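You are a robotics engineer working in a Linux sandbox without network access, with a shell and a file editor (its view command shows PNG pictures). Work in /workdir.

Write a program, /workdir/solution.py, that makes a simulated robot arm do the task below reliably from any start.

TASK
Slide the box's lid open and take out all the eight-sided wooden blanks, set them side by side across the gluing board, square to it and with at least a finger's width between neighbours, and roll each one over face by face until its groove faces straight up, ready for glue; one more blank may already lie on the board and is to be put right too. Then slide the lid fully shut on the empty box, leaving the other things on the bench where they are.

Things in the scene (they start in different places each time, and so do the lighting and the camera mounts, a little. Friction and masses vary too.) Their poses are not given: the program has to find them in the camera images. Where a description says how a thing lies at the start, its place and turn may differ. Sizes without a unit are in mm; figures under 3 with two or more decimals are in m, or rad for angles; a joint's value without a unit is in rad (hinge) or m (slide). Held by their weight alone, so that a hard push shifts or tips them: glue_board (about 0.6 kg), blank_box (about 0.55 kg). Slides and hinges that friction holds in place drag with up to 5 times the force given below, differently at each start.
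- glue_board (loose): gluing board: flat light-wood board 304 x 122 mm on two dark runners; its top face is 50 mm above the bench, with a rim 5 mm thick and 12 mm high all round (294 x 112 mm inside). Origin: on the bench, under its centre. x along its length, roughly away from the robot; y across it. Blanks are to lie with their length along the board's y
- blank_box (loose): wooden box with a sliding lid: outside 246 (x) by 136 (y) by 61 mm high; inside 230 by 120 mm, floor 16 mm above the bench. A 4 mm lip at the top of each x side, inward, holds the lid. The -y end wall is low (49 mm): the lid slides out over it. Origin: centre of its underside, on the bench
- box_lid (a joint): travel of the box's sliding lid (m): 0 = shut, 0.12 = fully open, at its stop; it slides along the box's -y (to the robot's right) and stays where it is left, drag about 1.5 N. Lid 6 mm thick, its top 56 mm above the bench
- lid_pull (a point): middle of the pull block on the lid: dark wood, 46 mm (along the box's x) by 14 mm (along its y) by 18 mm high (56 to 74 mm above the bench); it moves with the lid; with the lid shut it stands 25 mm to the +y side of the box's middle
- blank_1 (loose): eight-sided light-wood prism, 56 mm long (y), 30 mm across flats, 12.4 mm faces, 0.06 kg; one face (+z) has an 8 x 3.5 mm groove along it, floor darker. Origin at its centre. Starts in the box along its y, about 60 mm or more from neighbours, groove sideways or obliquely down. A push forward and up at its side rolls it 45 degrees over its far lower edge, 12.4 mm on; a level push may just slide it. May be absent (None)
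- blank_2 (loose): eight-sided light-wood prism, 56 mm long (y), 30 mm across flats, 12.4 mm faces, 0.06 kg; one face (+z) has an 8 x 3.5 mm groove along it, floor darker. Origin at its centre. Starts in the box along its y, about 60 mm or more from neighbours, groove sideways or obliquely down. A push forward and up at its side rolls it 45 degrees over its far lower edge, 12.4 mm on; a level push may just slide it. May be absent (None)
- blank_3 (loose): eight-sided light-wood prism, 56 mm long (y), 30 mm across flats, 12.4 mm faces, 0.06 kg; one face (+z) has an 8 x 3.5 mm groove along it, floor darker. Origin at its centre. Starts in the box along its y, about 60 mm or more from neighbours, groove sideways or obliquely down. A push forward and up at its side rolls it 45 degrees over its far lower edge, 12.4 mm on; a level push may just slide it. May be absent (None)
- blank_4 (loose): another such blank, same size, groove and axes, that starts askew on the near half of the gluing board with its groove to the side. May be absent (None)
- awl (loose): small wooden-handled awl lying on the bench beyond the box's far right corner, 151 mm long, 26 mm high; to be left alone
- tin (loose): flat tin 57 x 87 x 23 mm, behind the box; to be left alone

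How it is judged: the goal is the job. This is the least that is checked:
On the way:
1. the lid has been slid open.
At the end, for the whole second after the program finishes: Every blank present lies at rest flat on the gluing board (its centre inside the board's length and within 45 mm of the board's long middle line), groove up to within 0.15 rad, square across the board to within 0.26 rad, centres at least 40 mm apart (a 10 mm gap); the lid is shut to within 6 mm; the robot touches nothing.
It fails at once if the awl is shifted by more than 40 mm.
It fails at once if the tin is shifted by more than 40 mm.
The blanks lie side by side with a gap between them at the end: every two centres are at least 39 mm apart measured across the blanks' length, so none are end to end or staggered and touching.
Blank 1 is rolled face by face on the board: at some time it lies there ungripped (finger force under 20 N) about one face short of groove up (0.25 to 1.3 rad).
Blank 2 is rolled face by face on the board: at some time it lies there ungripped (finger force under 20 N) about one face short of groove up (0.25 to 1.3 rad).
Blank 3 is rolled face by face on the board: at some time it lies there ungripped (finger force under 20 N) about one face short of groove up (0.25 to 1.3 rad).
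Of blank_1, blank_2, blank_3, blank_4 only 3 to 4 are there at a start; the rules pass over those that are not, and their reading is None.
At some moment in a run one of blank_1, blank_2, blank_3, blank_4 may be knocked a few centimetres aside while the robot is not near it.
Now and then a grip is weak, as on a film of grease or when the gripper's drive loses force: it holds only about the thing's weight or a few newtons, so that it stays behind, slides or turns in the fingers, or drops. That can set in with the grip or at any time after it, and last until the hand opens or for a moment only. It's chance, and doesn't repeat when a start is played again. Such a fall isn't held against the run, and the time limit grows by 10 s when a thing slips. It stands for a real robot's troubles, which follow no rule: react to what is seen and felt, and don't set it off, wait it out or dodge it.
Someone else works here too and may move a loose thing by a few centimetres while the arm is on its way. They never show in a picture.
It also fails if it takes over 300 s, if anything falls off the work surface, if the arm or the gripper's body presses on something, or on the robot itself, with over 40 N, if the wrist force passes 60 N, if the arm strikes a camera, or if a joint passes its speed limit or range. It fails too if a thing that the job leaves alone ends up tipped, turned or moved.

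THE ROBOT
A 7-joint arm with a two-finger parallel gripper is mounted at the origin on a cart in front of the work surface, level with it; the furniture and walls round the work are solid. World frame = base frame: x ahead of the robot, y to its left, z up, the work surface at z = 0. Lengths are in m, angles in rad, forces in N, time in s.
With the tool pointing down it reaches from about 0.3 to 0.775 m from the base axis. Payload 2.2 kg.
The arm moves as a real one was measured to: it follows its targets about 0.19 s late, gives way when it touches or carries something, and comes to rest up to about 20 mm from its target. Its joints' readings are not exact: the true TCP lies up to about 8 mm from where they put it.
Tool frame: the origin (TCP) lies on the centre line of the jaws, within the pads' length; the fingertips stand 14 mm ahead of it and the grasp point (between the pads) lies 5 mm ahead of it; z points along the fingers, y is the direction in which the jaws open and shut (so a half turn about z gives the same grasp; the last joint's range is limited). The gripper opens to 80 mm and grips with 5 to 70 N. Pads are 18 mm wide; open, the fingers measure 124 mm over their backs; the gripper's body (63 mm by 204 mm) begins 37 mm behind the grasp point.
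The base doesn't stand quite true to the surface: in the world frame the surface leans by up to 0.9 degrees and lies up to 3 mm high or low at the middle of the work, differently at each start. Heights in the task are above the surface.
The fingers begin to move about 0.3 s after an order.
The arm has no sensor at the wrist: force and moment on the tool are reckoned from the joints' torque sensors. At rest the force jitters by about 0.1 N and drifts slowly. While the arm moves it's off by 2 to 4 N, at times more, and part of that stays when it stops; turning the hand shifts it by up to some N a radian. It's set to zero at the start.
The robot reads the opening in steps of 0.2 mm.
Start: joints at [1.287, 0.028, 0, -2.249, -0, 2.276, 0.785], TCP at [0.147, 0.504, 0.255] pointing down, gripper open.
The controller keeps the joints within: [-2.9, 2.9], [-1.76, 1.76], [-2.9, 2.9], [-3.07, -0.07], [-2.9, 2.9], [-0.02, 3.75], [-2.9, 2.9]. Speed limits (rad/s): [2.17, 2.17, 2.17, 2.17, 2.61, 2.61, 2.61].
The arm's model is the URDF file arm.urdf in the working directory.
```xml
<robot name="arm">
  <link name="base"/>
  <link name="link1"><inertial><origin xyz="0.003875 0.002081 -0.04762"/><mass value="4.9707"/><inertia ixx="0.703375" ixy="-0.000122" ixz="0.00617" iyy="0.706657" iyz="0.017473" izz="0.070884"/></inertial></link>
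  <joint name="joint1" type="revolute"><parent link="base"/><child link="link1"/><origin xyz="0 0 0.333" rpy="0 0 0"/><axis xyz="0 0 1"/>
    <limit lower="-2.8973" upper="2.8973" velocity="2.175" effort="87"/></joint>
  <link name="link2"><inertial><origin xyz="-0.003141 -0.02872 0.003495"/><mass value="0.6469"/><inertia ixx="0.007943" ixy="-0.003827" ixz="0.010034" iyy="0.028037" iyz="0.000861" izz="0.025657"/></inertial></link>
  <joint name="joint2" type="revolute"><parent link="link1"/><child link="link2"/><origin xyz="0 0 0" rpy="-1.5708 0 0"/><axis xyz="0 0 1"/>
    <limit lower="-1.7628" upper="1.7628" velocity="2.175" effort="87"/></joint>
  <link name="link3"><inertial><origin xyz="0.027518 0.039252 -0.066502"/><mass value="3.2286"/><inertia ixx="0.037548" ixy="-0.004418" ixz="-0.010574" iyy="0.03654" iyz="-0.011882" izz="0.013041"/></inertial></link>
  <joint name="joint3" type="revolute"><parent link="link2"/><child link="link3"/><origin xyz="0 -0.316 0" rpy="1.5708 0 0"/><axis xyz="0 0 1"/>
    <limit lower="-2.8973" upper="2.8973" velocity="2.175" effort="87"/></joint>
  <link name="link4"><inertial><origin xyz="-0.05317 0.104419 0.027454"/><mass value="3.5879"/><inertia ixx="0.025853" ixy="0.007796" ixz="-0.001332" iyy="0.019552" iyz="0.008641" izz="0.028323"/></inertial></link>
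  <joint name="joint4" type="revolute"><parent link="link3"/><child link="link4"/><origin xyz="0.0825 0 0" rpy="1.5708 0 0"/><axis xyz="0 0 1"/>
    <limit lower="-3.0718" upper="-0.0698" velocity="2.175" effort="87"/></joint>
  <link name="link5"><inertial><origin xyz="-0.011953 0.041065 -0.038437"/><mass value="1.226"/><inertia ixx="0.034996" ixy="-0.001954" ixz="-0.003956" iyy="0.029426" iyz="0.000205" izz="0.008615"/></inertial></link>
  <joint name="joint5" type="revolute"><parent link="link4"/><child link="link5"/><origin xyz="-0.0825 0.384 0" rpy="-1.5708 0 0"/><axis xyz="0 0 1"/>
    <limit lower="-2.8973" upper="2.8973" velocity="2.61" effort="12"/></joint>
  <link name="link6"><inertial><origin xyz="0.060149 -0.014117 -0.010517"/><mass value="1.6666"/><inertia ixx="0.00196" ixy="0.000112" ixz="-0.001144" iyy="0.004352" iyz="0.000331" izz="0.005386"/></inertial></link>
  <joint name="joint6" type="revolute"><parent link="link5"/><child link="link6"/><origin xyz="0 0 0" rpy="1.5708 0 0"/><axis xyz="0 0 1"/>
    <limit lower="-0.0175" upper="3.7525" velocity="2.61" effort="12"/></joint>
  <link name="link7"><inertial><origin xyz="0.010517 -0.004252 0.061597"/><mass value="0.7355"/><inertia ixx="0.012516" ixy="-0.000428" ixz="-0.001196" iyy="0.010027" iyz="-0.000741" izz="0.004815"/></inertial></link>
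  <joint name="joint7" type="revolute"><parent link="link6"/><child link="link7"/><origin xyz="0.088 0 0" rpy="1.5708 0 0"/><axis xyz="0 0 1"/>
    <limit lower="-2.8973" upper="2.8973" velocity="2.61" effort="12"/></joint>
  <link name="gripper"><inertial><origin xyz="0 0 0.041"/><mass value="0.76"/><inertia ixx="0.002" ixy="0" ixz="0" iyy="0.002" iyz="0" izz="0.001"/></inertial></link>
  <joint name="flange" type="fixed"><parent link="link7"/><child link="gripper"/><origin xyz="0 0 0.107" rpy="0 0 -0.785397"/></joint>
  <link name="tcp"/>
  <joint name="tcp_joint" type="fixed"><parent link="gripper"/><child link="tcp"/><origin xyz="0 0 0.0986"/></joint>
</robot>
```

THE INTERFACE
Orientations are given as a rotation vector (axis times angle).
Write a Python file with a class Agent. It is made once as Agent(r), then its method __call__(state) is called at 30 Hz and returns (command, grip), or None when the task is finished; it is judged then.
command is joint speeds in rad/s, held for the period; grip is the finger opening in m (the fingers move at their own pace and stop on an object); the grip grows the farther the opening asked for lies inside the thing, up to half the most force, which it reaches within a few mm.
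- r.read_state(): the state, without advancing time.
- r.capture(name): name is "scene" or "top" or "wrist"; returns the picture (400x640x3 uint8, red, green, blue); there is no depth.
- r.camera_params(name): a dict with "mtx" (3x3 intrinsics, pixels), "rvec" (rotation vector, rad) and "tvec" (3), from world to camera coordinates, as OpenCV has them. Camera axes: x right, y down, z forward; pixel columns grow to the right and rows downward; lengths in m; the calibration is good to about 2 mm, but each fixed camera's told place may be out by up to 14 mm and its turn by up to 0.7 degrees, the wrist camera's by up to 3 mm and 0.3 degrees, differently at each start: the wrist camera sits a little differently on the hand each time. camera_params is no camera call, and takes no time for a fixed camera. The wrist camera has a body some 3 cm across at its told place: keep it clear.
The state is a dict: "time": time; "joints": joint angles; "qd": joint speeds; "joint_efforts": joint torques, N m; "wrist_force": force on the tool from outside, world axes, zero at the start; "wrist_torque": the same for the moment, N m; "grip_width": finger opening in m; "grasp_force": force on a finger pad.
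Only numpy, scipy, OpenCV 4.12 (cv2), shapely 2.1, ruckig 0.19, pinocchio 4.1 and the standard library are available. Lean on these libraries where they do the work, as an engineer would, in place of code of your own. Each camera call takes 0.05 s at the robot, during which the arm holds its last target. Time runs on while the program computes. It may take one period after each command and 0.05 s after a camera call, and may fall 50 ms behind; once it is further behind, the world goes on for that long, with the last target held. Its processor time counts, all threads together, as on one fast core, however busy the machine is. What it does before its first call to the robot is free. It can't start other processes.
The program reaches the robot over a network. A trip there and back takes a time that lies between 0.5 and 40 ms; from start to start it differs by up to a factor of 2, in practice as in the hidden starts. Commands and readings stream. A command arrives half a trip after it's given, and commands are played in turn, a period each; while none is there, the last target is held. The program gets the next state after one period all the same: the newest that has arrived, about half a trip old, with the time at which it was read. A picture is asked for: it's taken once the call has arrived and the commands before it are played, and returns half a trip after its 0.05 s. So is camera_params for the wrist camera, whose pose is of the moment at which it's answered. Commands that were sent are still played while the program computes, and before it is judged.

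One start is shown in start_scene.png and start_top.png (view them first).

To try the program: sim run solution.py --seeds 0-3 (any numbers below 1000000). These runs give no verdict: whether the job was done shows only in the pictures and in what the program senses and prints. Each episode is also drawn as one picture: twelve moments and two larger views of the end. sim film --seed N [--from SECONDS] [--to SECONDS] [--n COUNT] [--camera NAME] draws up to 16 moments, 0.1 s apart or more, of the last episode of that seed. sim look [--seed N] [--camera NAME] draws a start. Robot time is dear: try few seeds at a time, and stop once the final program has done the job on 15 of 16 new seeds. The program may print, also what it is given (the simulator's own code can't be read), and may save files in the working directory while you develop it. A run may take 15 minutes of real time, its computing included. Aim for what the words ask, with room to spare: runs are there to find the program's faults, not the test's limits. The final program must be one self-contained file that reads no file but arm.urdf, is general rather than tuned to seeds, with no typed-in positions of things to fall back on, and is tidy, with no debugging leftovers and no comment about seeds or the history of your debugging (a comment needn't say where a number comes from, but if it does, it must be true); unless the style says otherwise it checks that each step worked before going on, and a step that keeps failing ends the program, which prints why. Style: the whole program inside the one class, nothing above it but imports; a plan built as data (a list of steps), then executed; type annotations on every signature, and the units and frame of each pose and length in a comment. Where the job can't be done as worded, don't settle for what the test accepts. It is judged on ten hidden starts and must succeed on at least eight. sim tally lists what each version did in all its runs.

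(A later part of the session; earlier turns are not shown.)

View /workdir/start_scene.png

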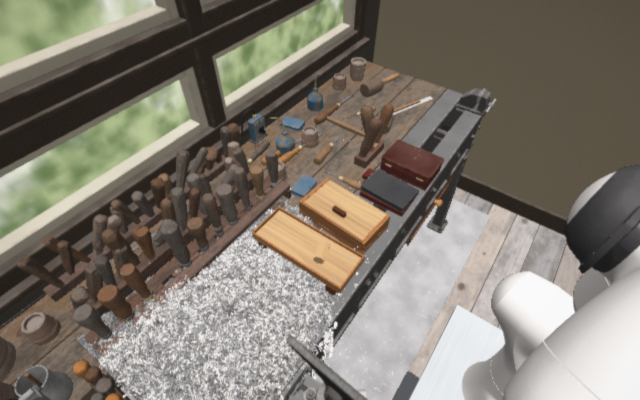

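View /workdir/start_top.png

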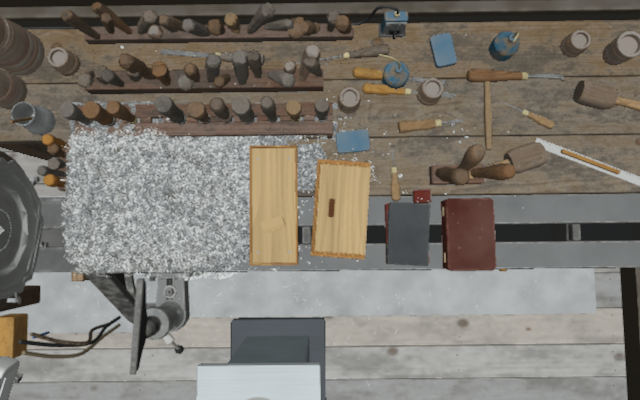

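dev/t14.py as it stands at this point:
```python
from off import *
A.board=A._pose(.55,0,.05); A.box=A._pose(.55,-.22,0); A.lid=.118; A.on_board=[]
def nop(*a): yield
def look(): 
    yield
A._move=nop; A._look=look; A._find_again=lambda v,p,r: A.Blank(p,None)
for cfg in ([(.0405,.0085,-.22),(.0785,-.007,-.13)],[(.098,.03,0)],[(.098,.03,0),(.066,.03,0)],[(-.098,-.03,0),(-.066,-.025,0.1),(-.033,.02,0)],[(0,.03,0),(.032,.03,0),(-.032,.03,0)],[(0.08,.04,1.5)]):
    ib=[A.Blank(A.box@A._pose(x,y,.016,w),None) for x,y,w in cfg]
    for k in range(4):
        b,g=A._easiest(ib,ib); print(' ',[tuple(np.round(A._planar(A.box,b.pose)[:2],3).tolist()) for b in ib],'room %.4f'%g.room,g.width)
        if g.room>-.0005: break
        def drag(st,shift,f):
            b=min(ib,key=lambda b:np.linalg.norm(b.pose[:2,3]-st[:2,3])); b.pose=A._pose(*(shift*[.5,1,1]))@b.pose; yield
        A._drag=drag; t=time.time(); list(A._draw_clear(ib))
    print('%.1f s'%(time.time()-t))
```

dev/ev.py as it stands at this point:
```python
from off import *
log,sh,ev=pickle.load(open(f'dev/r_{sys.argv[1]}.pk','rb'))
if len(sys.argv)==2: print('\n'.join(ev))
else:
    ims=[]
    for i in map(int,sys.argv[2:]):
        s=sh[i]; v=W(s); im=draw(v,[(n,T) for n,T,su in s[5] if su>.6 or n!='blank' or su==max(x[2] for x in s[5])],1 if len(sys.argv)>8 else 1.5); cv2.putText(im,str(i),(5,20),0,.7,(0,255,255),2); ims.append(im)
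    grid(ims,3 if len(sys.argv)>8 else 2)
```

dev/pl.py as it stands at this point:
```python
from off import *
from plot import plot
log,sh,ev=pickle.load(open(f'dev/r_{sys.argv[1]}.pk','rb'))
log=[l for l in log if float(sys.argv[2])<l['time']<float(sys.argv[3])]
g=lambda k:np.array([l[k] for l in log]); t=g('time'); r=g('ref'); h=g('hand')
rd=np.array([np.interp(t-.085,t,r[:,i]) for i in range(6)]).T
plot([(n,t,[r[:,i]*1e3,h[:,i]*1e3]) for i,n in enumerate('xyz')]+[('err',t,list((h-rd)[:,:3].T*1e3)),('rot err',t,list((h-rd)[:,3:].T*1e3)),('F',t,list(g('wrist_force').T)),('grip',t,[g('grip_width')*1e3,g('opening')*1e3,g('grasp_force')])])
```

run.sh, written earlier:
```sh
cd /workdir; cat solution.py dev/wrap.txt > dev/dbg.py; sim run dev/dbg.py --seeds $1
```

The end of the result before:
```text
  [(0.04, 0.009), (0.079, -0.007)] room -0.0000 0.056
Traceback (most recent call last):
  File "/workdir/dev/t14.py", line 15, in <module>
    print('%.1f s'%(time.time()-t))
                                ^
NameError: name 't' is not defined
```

```bash
cd /workdir && sed -i 's/^def nop/t=time.time()\ndef nop/' dev/t14.py && python dev/t14.py
```

```text
  [(0.04, 0.009), (0.079, -0.007)] room -0.0000 0.056
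0.2 s
  [(0.098, 0.03)] room -0.0040 0.03
  [(0.098, 0.006)] room 0.0015 0.056
0.7 s
  [(0.098, 0.03), (0.066, 0.03)] room -0.0040 0.056
  [(0.098, 0.03), (0.054, 0.03)] room -0.0030 0.03
  [(0.098, 0.03), (0.042, 0.03)] room 0.0055 0.03
0.9 s
  [(-0.098, -0.03), (-0.066, -0.025), (-0.033, 0.02)] room 0.0066 0.03
1.0 s
  [(0.0, 0.03), (0.032, 0.03), (-0.032, 0.03)] room -0.0040 0.056
  [(0.0, 0.03), (0.044, 0.03), (-0.032, 0.03)] room -0.0030 0.03
  [(0.0, 0.03), (0.052, 0.013), (-0.032, 0.03)] room 0.0020 0.03
0.9 s
  [(0.08, 0.04)] room -0.0059 0.03
  [(0.08, 0.016)] room 0.0025 0.03
0.3 s
```

```bash
cd /workdir && python dev/ev.py 147201 | awk '$1>112 && $1<190' | grep -v " board \| box \| lid " | cut -c1-120; awk 'length>120' solution.py; sim run solution.py --seeds 12,16-18
```

```text
113.7 SAY lay out and roll the blanks: the blank slipped out of the fingers
115.1 #39   blank(board) [ 0.0509 -0.001   0.     -0.0005] groove 0 [0.92] hand [-51.748   54.9351 178.786 ]
115.1 #39   blank(board) [-0.1061 -0.003   0.     -0.0024] groove 0 [0.83] hand [105.2065  57.1939 178.786 ]
117.3 #40   blank(board) [ 0.0363 -0.2235 -0.0378 -0.0591] groove None [0.91] hand [-61.6599  -1.0955 214.1238]
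121.0 #42   blank(board) [-0.0433 -0.0709 -0.0514 -0.0273] groove None [] hand [ -0.2095 -20.1998  77.129 ]
126.7 #43   blank(board) [-0.03   -0.0006  0.0396  0.042 ] groove 2 [0.94] hand [  0.0461 -16.3955   8.5296]
127.3 #44   blank(board) [-0.0282 -0.0135  0.0003  0.1536] groove None [0.7] hand [ 1.9029 -3.3439 47.7683]
128.9 #45   blank(board) [-0.106  -0.0029  0.     -0.0037] groove 0 [0.87] hand [105.8622  58.202  178.3745]
130.8 #46   blank(board) [-0.0283 -0.0128  0.0003  0.1559] groove None [0.7] hand [ 2.0938 -2.9698 49.0829]
132.4 #47   blank(board) [-0.1062 -0.003   0.     -0.0023] groove 0 [0.87] hand [104.8828  57.5239 178.7896]
134.3 #48   blank(board) [-0.0282 -0.0132  0.0002  0.1598] groove None [0.7] hand [ 2.0631 -2.7382 49.2914]
135.8 #49   blank(board) [-0.1062 -0.0029  0.     -0.0015] groove 0 [0.83] hand [105.6154  58.0646 178.8063]
139.8 #50   blank(board) [-0.0271  0.0002 -0.0012  0.0467] groove 2 [0.94] hand [  0.1147 -16.1956   8.9054]
142.1 #51   blank(board) [-0.0381 -0.     -0.001   0.0477] groove 1 [1.] hand [-1.2307  0.3934 22.8096]
144.3 #52   blank(board) [-0.05   -0.0003 -0.0009  0.0467] groove 0 [0.94] hand [-0.3532  0.1214 22.7194]
146.2 #53   blank(board) [ 0.0512 -0.0011  0.     -0.0024] groove 0 [0.92] hand [-50.1666  54.3308 178.9471]
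146.2 #53   blank(board) [-0.0478 -0.0024  0.      0.0417] groove 0 [0.83] hand [ 51.2286  53.6528 178.9471]
146.2 #53   blank(board) [-0.106  -0.0029  0.     -0.003 ] groove 0 [0.83] hand [106.939   56.6083 178.9471]
148.3 #54   blank(board) [ 0.0496 -0.0006 -0.0011 -0.0015] groove 0 [0.88] hand [ 1.1032  0.0337 43.1881]
154.1 #56   blank(board) [ 0.0814  0.0008 -0.0013  0.0008] groove 0 [0.94] hand [ 0.2405 -0.4334  8.5854]
156.2 #57   blank(board) [ 0.0948  0.0005 -0.0015  0.0028] groove 1 [1.] hand [-1.5529 -0.0483 22.8141]
158.3 #58   blank(board) [ 0.0827  0.0006 -0.0013  0.002 ] groove 0 [0.88] hand [-0.4451  0.2674 23.0119]
160.2 #59   blank(board) [-0.0479 -0.0025  0.      0.0427] groove 0 [0.88] hand [ 49.8747  53.6855 178.9544]
160.2 #59   blank(board) [-0.106  -0.0031  0.     -0.0021] groove 0 [0.87] hand [105.5864  56.5731 178.9544]
160.2 #59   blank(board) [ 0.0844  0.0003 -0.      0.0014] groove 0 [0.83] hand [-84.629   53.1337 178.9544]
162.5 #60   blank(board) [ 0.0363 -0.2235 -0.038  -0.0595] groove None [0.97] hand [-61.7334  -1.1663 214.073 ]
164.6 #61   blank(board) [ 0.037 -0.221 -0.037 -0.053] groove -3 [0.96] hand [-1.0955 -2.1126 61.1652]
168.4 SAY lay out and roll the blanks: the grip did not hold
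170.2 #62   blank(board) [-0.0478 -0.0023  0.      0.0417] groove 0 [0.88] hand [ 49.7252  53.9357 179.3026]
170.2 #62   blank(board) [0.0844 0.0004 0.     0.0005] groove 0 [0.87] hand [-84.7782  53.2205 179.3026]
170.2 #62   blank(board) [-0.106  -0.0029  0.     -0.0037] groove 0 [0.83] hand [105.4267  56.9352 179.3026]
172.6 #63   blank(board) [ 0.0368 -0.2237 -0.0373 -0.0602] groove None [0.97] hand [-62.4047  -1.9891 213.9905]
174.8 #64   blank(board) [ 0.0376 -0.2214 -0.0364 -0.0531] groove -3 [0.96] hand [-1.1563 -2.0242 60.5222]
182.0 #66   blank(board) [ 0.0068  0.0003 -0.0008  0.0009] groove -3 [0.94] hand [ 0.2472 -0.5378  8.5081]
184.2 #67   blank(board) [ 0.0178 -0.0001 -0.0009 -0.0032] groove -2 [0.88] hand [ 1.1138  0.4517 23.18  ]
186.4 #68   blank(board) [ 0.0288 -0.0001 -0.001  -0.0038] groove -1 [1.] hand [ 1.1057  0.0361 23.221 ]
186.4 SAY lay out and roll the blanks: the blank must be set down afresh before it can roll on
188.4 #69   blank(board) [ 0.031  -0.0011  0.      0.0184] groove -1 [0.88] hand [-29.9787  57.0241 178.5004]
188.4 #69   blank(board) [0.0844 0.0003 0.     0.0005] groove 0 [0.87] hand [-84.4701  55.1064 178.5004]
188.4 #69   blank(board) [-0.0478 -0.0024 -0.      0.0403] groove 0 [0.83] hand [ 50.0339  55.7741 178.5004]
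188.4 #69   blank(board) [-0.106  -0.0029  0.     -0.0046] groove 0 [0.83] hand [105.6758  58.7406 178.5004]
seed 12: ran (146.37 s, 7.67 s of it while the program computed)
  peaks (forces smoothed over 0.04 s; joint_speed as a share of its limit): {'wrist_N': 35.76, 'joint_speed': 0.52}; upsets: ['blank_2 knocked at 16.9 s']
  printed:
    [  0.0 s] done: find the box and the board
    [  7.4 s] done: calibrate the wrist camera
    [ 27.9 s] done: slide the lid open
    [131.1 s] done: lay out and roll the blanks
    [142.7 s] done: slide the lid shut
    [144.6 s] done: check the row of blanks
    [144.6 s] the lid is -0.0 mm from shut
    [144.6 s] blank at (5, -1) mm on the board, -0.01 rad askew, groove 0 faces from up
    [144.6 s] blank at (96, -1) mm on the board, -0.01 rad askew, groove 0 faces from up
    [144.6 s] blank at (-107, -3) mm on the board, -0.00 rad askew, groove 0 faces from up
    [144.6 s] blank at (-51, -1) mm on the board, -0.01 rad askew, groove 0 faces from up
seed 16: ran (98.49 s, 4.93 s of it while the program computed)
  peaks (forces smoothed over 0.04 s; joint_speed as a share of its limit): {'wrist_N': 37.28, 'joint_speed': 0.49}
  printed:
    [  0.0 s] done: find the box and the board
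    [  6.5 s] done: calibrate the wrist camera
    [ 26.7 s] done: slide the lid open
    [ 83.3 s] done: lay out and roll the blanks
    [ 94.8 s] done: slide the lid shut
    [ 96.7 s] done: check the row of blanks
    [ 96.7 s] the lid is 0.2 mm from shut
    [ 96.7 s] blank at (-106, -3) mm on the board, -0.00 rad askew, groove 0 faces from up
    [ 96.7 s] blank at (96, -2) mm on the board, -0.01 rad askew, groove 0 faces from up
    [ 96.7 s] blank at (-50, -2) mm on the board, -0.01 rad askew, groove 0 faces from up
seed 17: ran (21.36 s, 1.4 s of it while the program computed)
  peaks (forces smoothed over 0.04 s; joint_speed as a share of its limit): {'wrist_N': 1.28, 'joint_speed': 0.47}
  printed:
    [  0.0 s] done: find the box and the board
    [ 18.8 s] giving up, could not calibrate the wrist camera: the fingertips were not made out
seed 18: ran (180.89 s, 13.63 s of it while the program computed)
  peaks (forces smoothed over 0.04 s; joint_speed as a share of its limit): {'wrist_N': 35.97, 'joint_speed': 0.48}; upsets: ['blank_2 knocked at 8.6 s']
  printed:
    [  0.0 s] done: find the box and the board
    [  7.4 s] done: calibrate the wrist camera
    [ 27.7 s] done: slide the lid open
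    [114.4 s] lay out and roll the blanks: the blank must be set down afresh before it can roll on
    [130.5 s] lay out and roll the blanks: the box was not made out
    [135.0 s] lay out and roll the blanks: the box was not made out
    [139.3 s] lay out and roll the blanks: the box was not made out
    [143.5 s] lay out and roll the blanks: the box was not made out
    [147.9 s] lay out and roll the blanks: the box was not made out
    [152.5 s] lay out and roll the blanks: the box was not made out
    [157.1 s] lay out and roll the blanks: the box was not made out
    [161.5 s] lay out and roll the blanks: the box was not made out
    [165.8 s] lay out and roll the blanks: the box was not made out
    [170.3 s] lay out and roll the blanks: the box was not made out
    [174.8 s] lay out and roll the blanks: the box was not made out
    [179.3 s] lay out and roll the blanks: the box was not made out
    [179.3 s] giving up, could not lay out and roll the blanks: the box was not made out
seed 12 drawn, picture: /workdir/pics/film_39_12.png
seed 16 drawn, picture: /workdir/pics/film_39_16.png
seed 17 drawn, picture: /workdir/pics/film_39_17.png
seed 18 drawn, picture: /workdir/pics/film_39_18.png
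4 run
```

```bash
cd /workdir && bash dev/run.sh 17,18
```

View /workdir/pics/film_39_18.png

```text
seed 17: ran (21.69 s, 1.73 s of it while the program computed)
  peaks (forces smoothed over 0.04 s; joint_speed as a share of its limit): {'wrist_N': 1.28, 'joint_speed': 0.47}
  printed:
    tag 138814
    [  0.0 s] done: find the box and the board
    [ 19.1 s] giving up, could not calibrate the wrist camera: the fingertips were not made out
    rolls []
    fix [0. 0. 0.] lid 14.8 final [([-75.83, 1.77, 0.42], -2)]
seed 18: ran (150.87 s, 10.22 s of it while the program computed)
  peaks (forces smoothed over 0.04 s; joint_speed as a share of its limit): {'wrist_N': 35.96, 'joint_speed': 0.48}; upsets: ['blank_2 knocked at 8.6 s']
  printed:
    tag 137240
    [  0.0 s] done: find the box and the board
    [  7.1 s] done: calibrate the wrist camera
    [ 27.4 s] done: slide the lid open
    [114.5 s] lay out and roll the blanks: the blank must be set down afresh before it can roll on
    [130.7 s] lay out and roll the blanks: the box was not made out
    [135.3 s] lay out and roll the blanks: the box was not made out
    [139.9 s] lay out and roll the blanks: the box was not made out
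    [144.4 s] lay out and roll the blanks: the box was not made out
    [148.9 s] lay out and roll the blanks: the box was not made out
    rolls ['-2@69', '-1@80', '0@92', '3@-71', '2@-82', '1@-93', '0@-106', '2@-24', '1@-36', '0@-47', '-3@13', '-2@24', '-1@35', '-1@25', '0@37']
    fix [ 3.4132  1.411  -1.732 ] lid 118.0 final [([-45.43, -3.5, -0.01], 0), ([38.54, -1.21, -0.01], 0), ([93.84, -4.57, -0.02], 0), ([-104.15, -4.33, -0.01], 0)]
seed 17 drawn, picture: /workdir/pics/film_41_17.png
seed 18 drawn, picture: /workdir/pics/film_41_18.png
2 run
```

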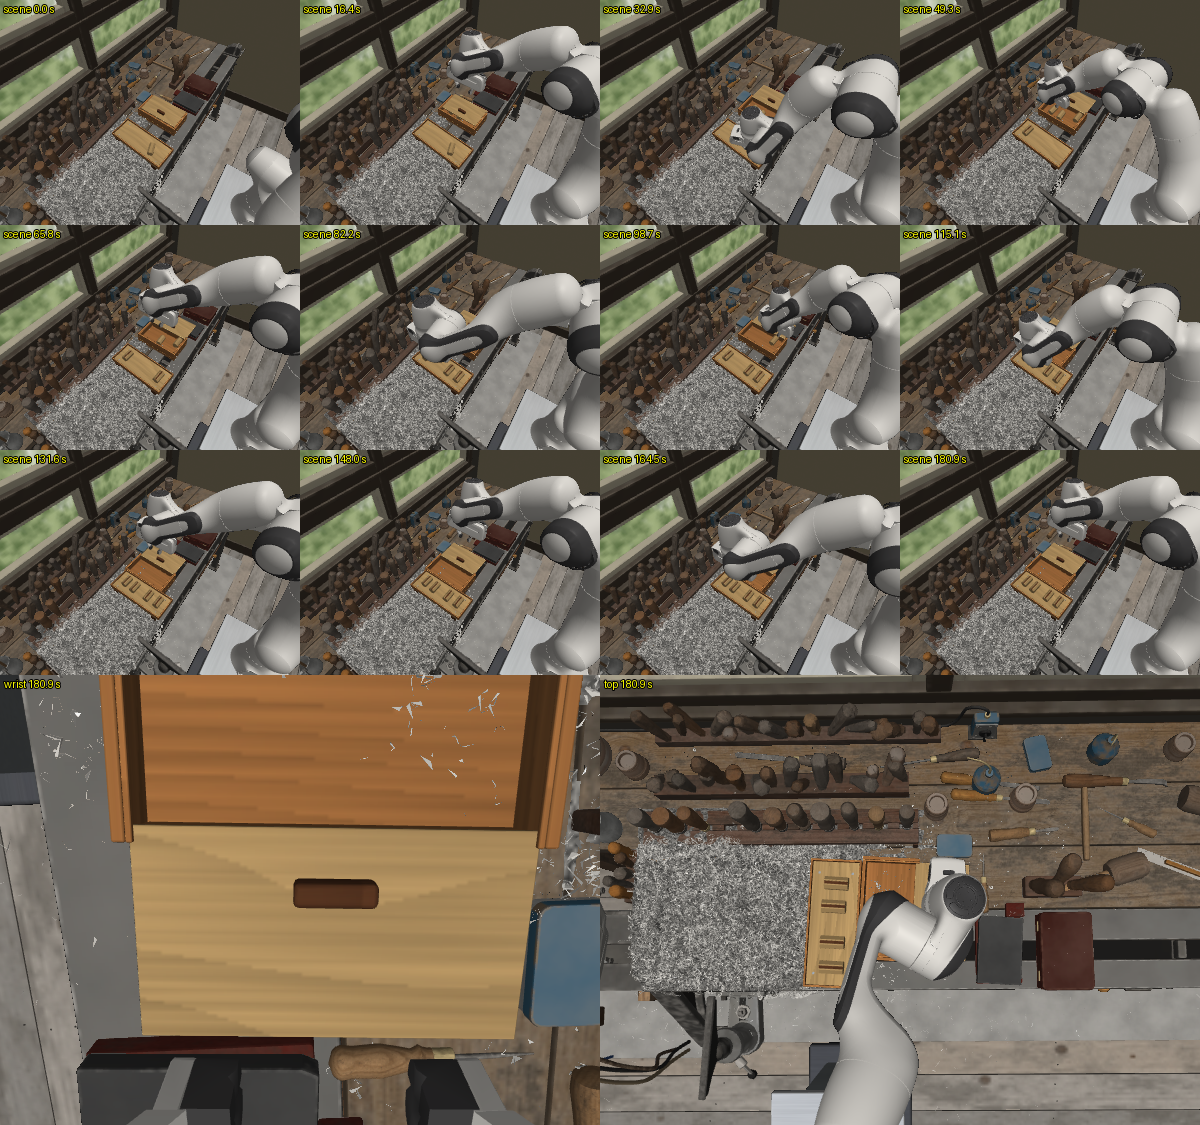

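```bash
cd /workdir && python dev/ev.py 137240 | awk '$1>92 && $1<132' | cut -c1-140; python dev/ev.py 138814; python dev/pl.py 137240 97 109
```

View /workdir/dev/m.png

```text
92.2 load 0.0 [-56.8056 -29.1488  46.1577] [-0.8368  1.5783  3.6638]
95.1 #35 board [ 0.5556 -0.0061  0.0553 -0.0079 -0.0219 -0.0839] 1.00
95.1 #35   blank(board) [-0.0458 -0.002  -0.     -0.0058] groove 0 [0.94] hand [ 45.5535  55.6108 179.5981]
95.1 #35   blank(board) [-0.1043 -0.0023  0.     -0.0096] groove 0 [0.91] hand [103.9132  56.6984 179.5981]
95.1 #35   blank(board) [ 0.0939 -0.0006  0.     -0.0091] groove 0 [0.88] hand [-94.2841  53.1015 179.5981]
97.3 #36 box [ 0.5666 -0.23    0.0035 -0.0138 -0.0215 -0.0444] 1.00
97.3 #36 lid [ 0.5624 -0.3479  0.0052 -0.0138 -0.0215 -0.0444] 1.00
97.3 #36   blank(board) [-0.0292 -0.256  -0.0381  0.0041] groove None [0.97] hand [ 57.5006  28.3486 214.2608]
99.5 #37   blank(board) [-0.0286 -0.2519 -0.037   0.0159] groove -3 [0.96] hand [-0.4884 -3.7537 61.5091]
104.4 #38 board [ 0.5561  0.0025  0.0545 -0.0086 -0.0217 -0.0539] 0.89
105.9 #39 board [ 0.5568  0.0013  0.0556 -0.0073 -0.0223 -0.0575] 1.00
105.9 #39   blank(board) [-0.0458 -0.0035  0.     -0.006 ] groove 0 [0.95] hand [ 46.0507  50.6245 178.7984]
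105.9 #39   blank(board) [-0.1044 -0.0043  0.     -0.0041] groove 0 [0.92] hand [104.7217  51.5823 178.7984]
105.9 #39   blank(board) [ 0.0936 -0.0046  0.     -0.021 ] groove 0 [0.84] hand [-94.0832  49.4611 178.7984]
107.9 #40 board [ 0.5569  0.0025  0.0556 -0.0073 -0.0222 -0.0543] 1.00
110.2 #41   blank(board) [ 0.0126  0.0007 -0.0012 -0.0027] groove -3 [1.] hand [ 0.1871 -0.6928  8.6918]
112.3 #42   blank(board) [ 0.0236  0.0004 -0.0013 -0.0082] groove -2 [1.] hand [ 0.8826  0.2315 22.9335]
114.5 #43   blank(board) [ 0.0347  0.0002 -0.0014 -0.0107] groove -1 [1.] hand [ 0.9566  0.1048 22.995 ]
114.5 SAY lay out and roll the blanks: the blank must be set down afresh before it can roll on
116.3 #44 board [ 0.5568  0.001   0.0557 -0.0092 -0.0229 -0.058 ] 1.00
116.3 #44   blank(board) [-0.0457 -0.0035  0.     -0.0026] groove 0 [1.] hand [ 45.3488  58.6183 178.7817]
116.3 #44   blank(board) [-0.1043 -0.0044 -0.     -0.0022] groove 0 [0.88] hand [103.9717  59.5994 178.7817]
116.3 #44   blank(board) [ 0.0362 -0.001  -0.     -0.0123] groove -1 [0.88] hand [-37.1011  55.486  178.7817]
116.3 #44   blank(board) [ 0.0936 -0.0045  0.     -0.021 ] groove 0 [0.84] hand [-95.0922  57.5235 178.7817]
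118.5 #45   blank(board) [ 0.0348  0.0003 -0.0014 -0.0105] groove -1 [1.] hand [ 0.7185 -1.2342 43.4462]
121.8 #46 board [ 0.5569  0.0023  0.0557 -0.0093 -0.0228 -0.054 ] 1.00
124.1 #47   blank(board) [ 0.0245  0.0006 -0.0012 -0.0014] groove -1 [1.] hand [ 0.1704 -0.6464  8.4661]
126.2 #48   blank(board) [ 0.0367  0.0003 -0.0013 -0.0047] groove 0 [1.] hand [-0.1285  0.2255 23.0449]
128.4 #49 board [ 0.5567  0.0009  0.0555 -0.0075 -0.023  -0.0579] 1.00
128.4 #49   blank(board) [-0.1043 -0.0044 -0.     -0.0037] groove 0 [0.91] hand [104.2341  59.9262 179.1874]
128.4 #49   blank(board) [-0.0457 -0.0035 -0.     -0.0024] groove 0 [0.9] hand [ 45.7175  58.8176 179.1874]
128.4 #49   blank(board) [ 0.0383 -0.0011 -0.     -0.0087] groove 0 [0.87] hand [-38.6063  55.9847 179.1874]
128.4 #49   blank(board) [ 0.0937 -0.0045 -0.     -0.0208] groove 0 [0.84] hand [-94.7374  57.714  179.1874]
130.7 #50 box [ 0.5888 -0.2617  0.006  -0.0106 -0.023  -0.0615] 0.60
130.7 #50 box [ 0.5888 -0.2617  0.006  -0.0103 -0.023  -0.0615] 0.60
130.7 #50 box [ 0.5858 -0.2625 -0.0031 -0.0117 -0.023  -0.0614] 0.58
130.7 #50 box [ 0.5915 -0.2609  0.0145 -0.0102 -0.023  -0.0616] 0.53
130.7 #50 box [ 0.5858 -0.2625 -0.0032 -0.0114 -0.023  -0.0614] 0.58
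130.7 #50 box [ 0.5931 -0.2605  0.0194 -0.0102 -0.023  -0.0615] 0.52
130.7 #50 box [ 0.5829 -0.2632 -0.012  -0.0106 -0.023  -0.0615] 0.63
130.7 SAY lay out and roll the blanks: the box was not made out
0.0 SAY done: find the box and the board
2.5 #1 board [ 0.5472 -0.0531  0.0576 -0.0016 -0.0126 -0.0272] 1.00
2.5 #1   blank(board) [-0.0759  0.0016  0.      0.423 ] groove -2 [0.88] hand [ 80.967   37.464  172.1802]
5.0 #2 box [ 0.543  -0.2514  0.0036 -0.0038 -0.0125  0.0376] 1.00
5.8 #3 box [ 0.5429 -0.2518  0.0036 -0.0051 -0.0125  0.0376] 1.00
5.8 #3 lid [ 0.5436 -0.2665  0.0036 -0.0051 -0.0125  0.0376] 1.00
7.5 #4 fingers [ 0.5413 -0.2313  0.1095 -0.0113  0.0045  1.6082] 0.54
9.4 #5 board [ 0.547  -0.0532  0.0574 -0.0048 -0.0128 -0.0272] 1.00
9.4 #5   blank(board) [-0.0759  0.0017  0.      0.4238] groove -2 [0.91] hand [ 90.6645  16.4017 180.0933]
11.6 #6 box [ 0.5429 -0.2518  0.0033 -0.0057 -0.0125  0.0379] 1.00
11.6 #6 lid [ 0.5437 -0.2669  0.0034 -0.0057 -0.0125  0.0379] 1.00
13.3 #7 fingers [ 0.5413 -0.2314  0.1096 -0.0112  0.005   1.6087] 0.69
15.1 #8 board [ 0.5471 -0.053   0.0575 -0.0037 -0.0143 -0.026 ] 1.00
15.1 #8   blank(board) [-0.0758  0.0018  0.      0.4231] groove -2 [0.91] hand [ 90.1691  16.1138 179.097 ]
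17.5 #9 box [ 0.5429 -0.2518  0.0033 -0.0053 -0.014   0.0376] 1.00
17.5 #9 lid [ 0.5438 -0.2666  0.0034 -0.0053 -0.014   0.0376] 1.00
19.1 #10 fingers [ 0.5411 -0.2313  0.1096 -0.0128  0.0046  1.6084] 0.54
19.1 SAY giving up, could not calibrate the wrist camera: the fingertips were not made out
```

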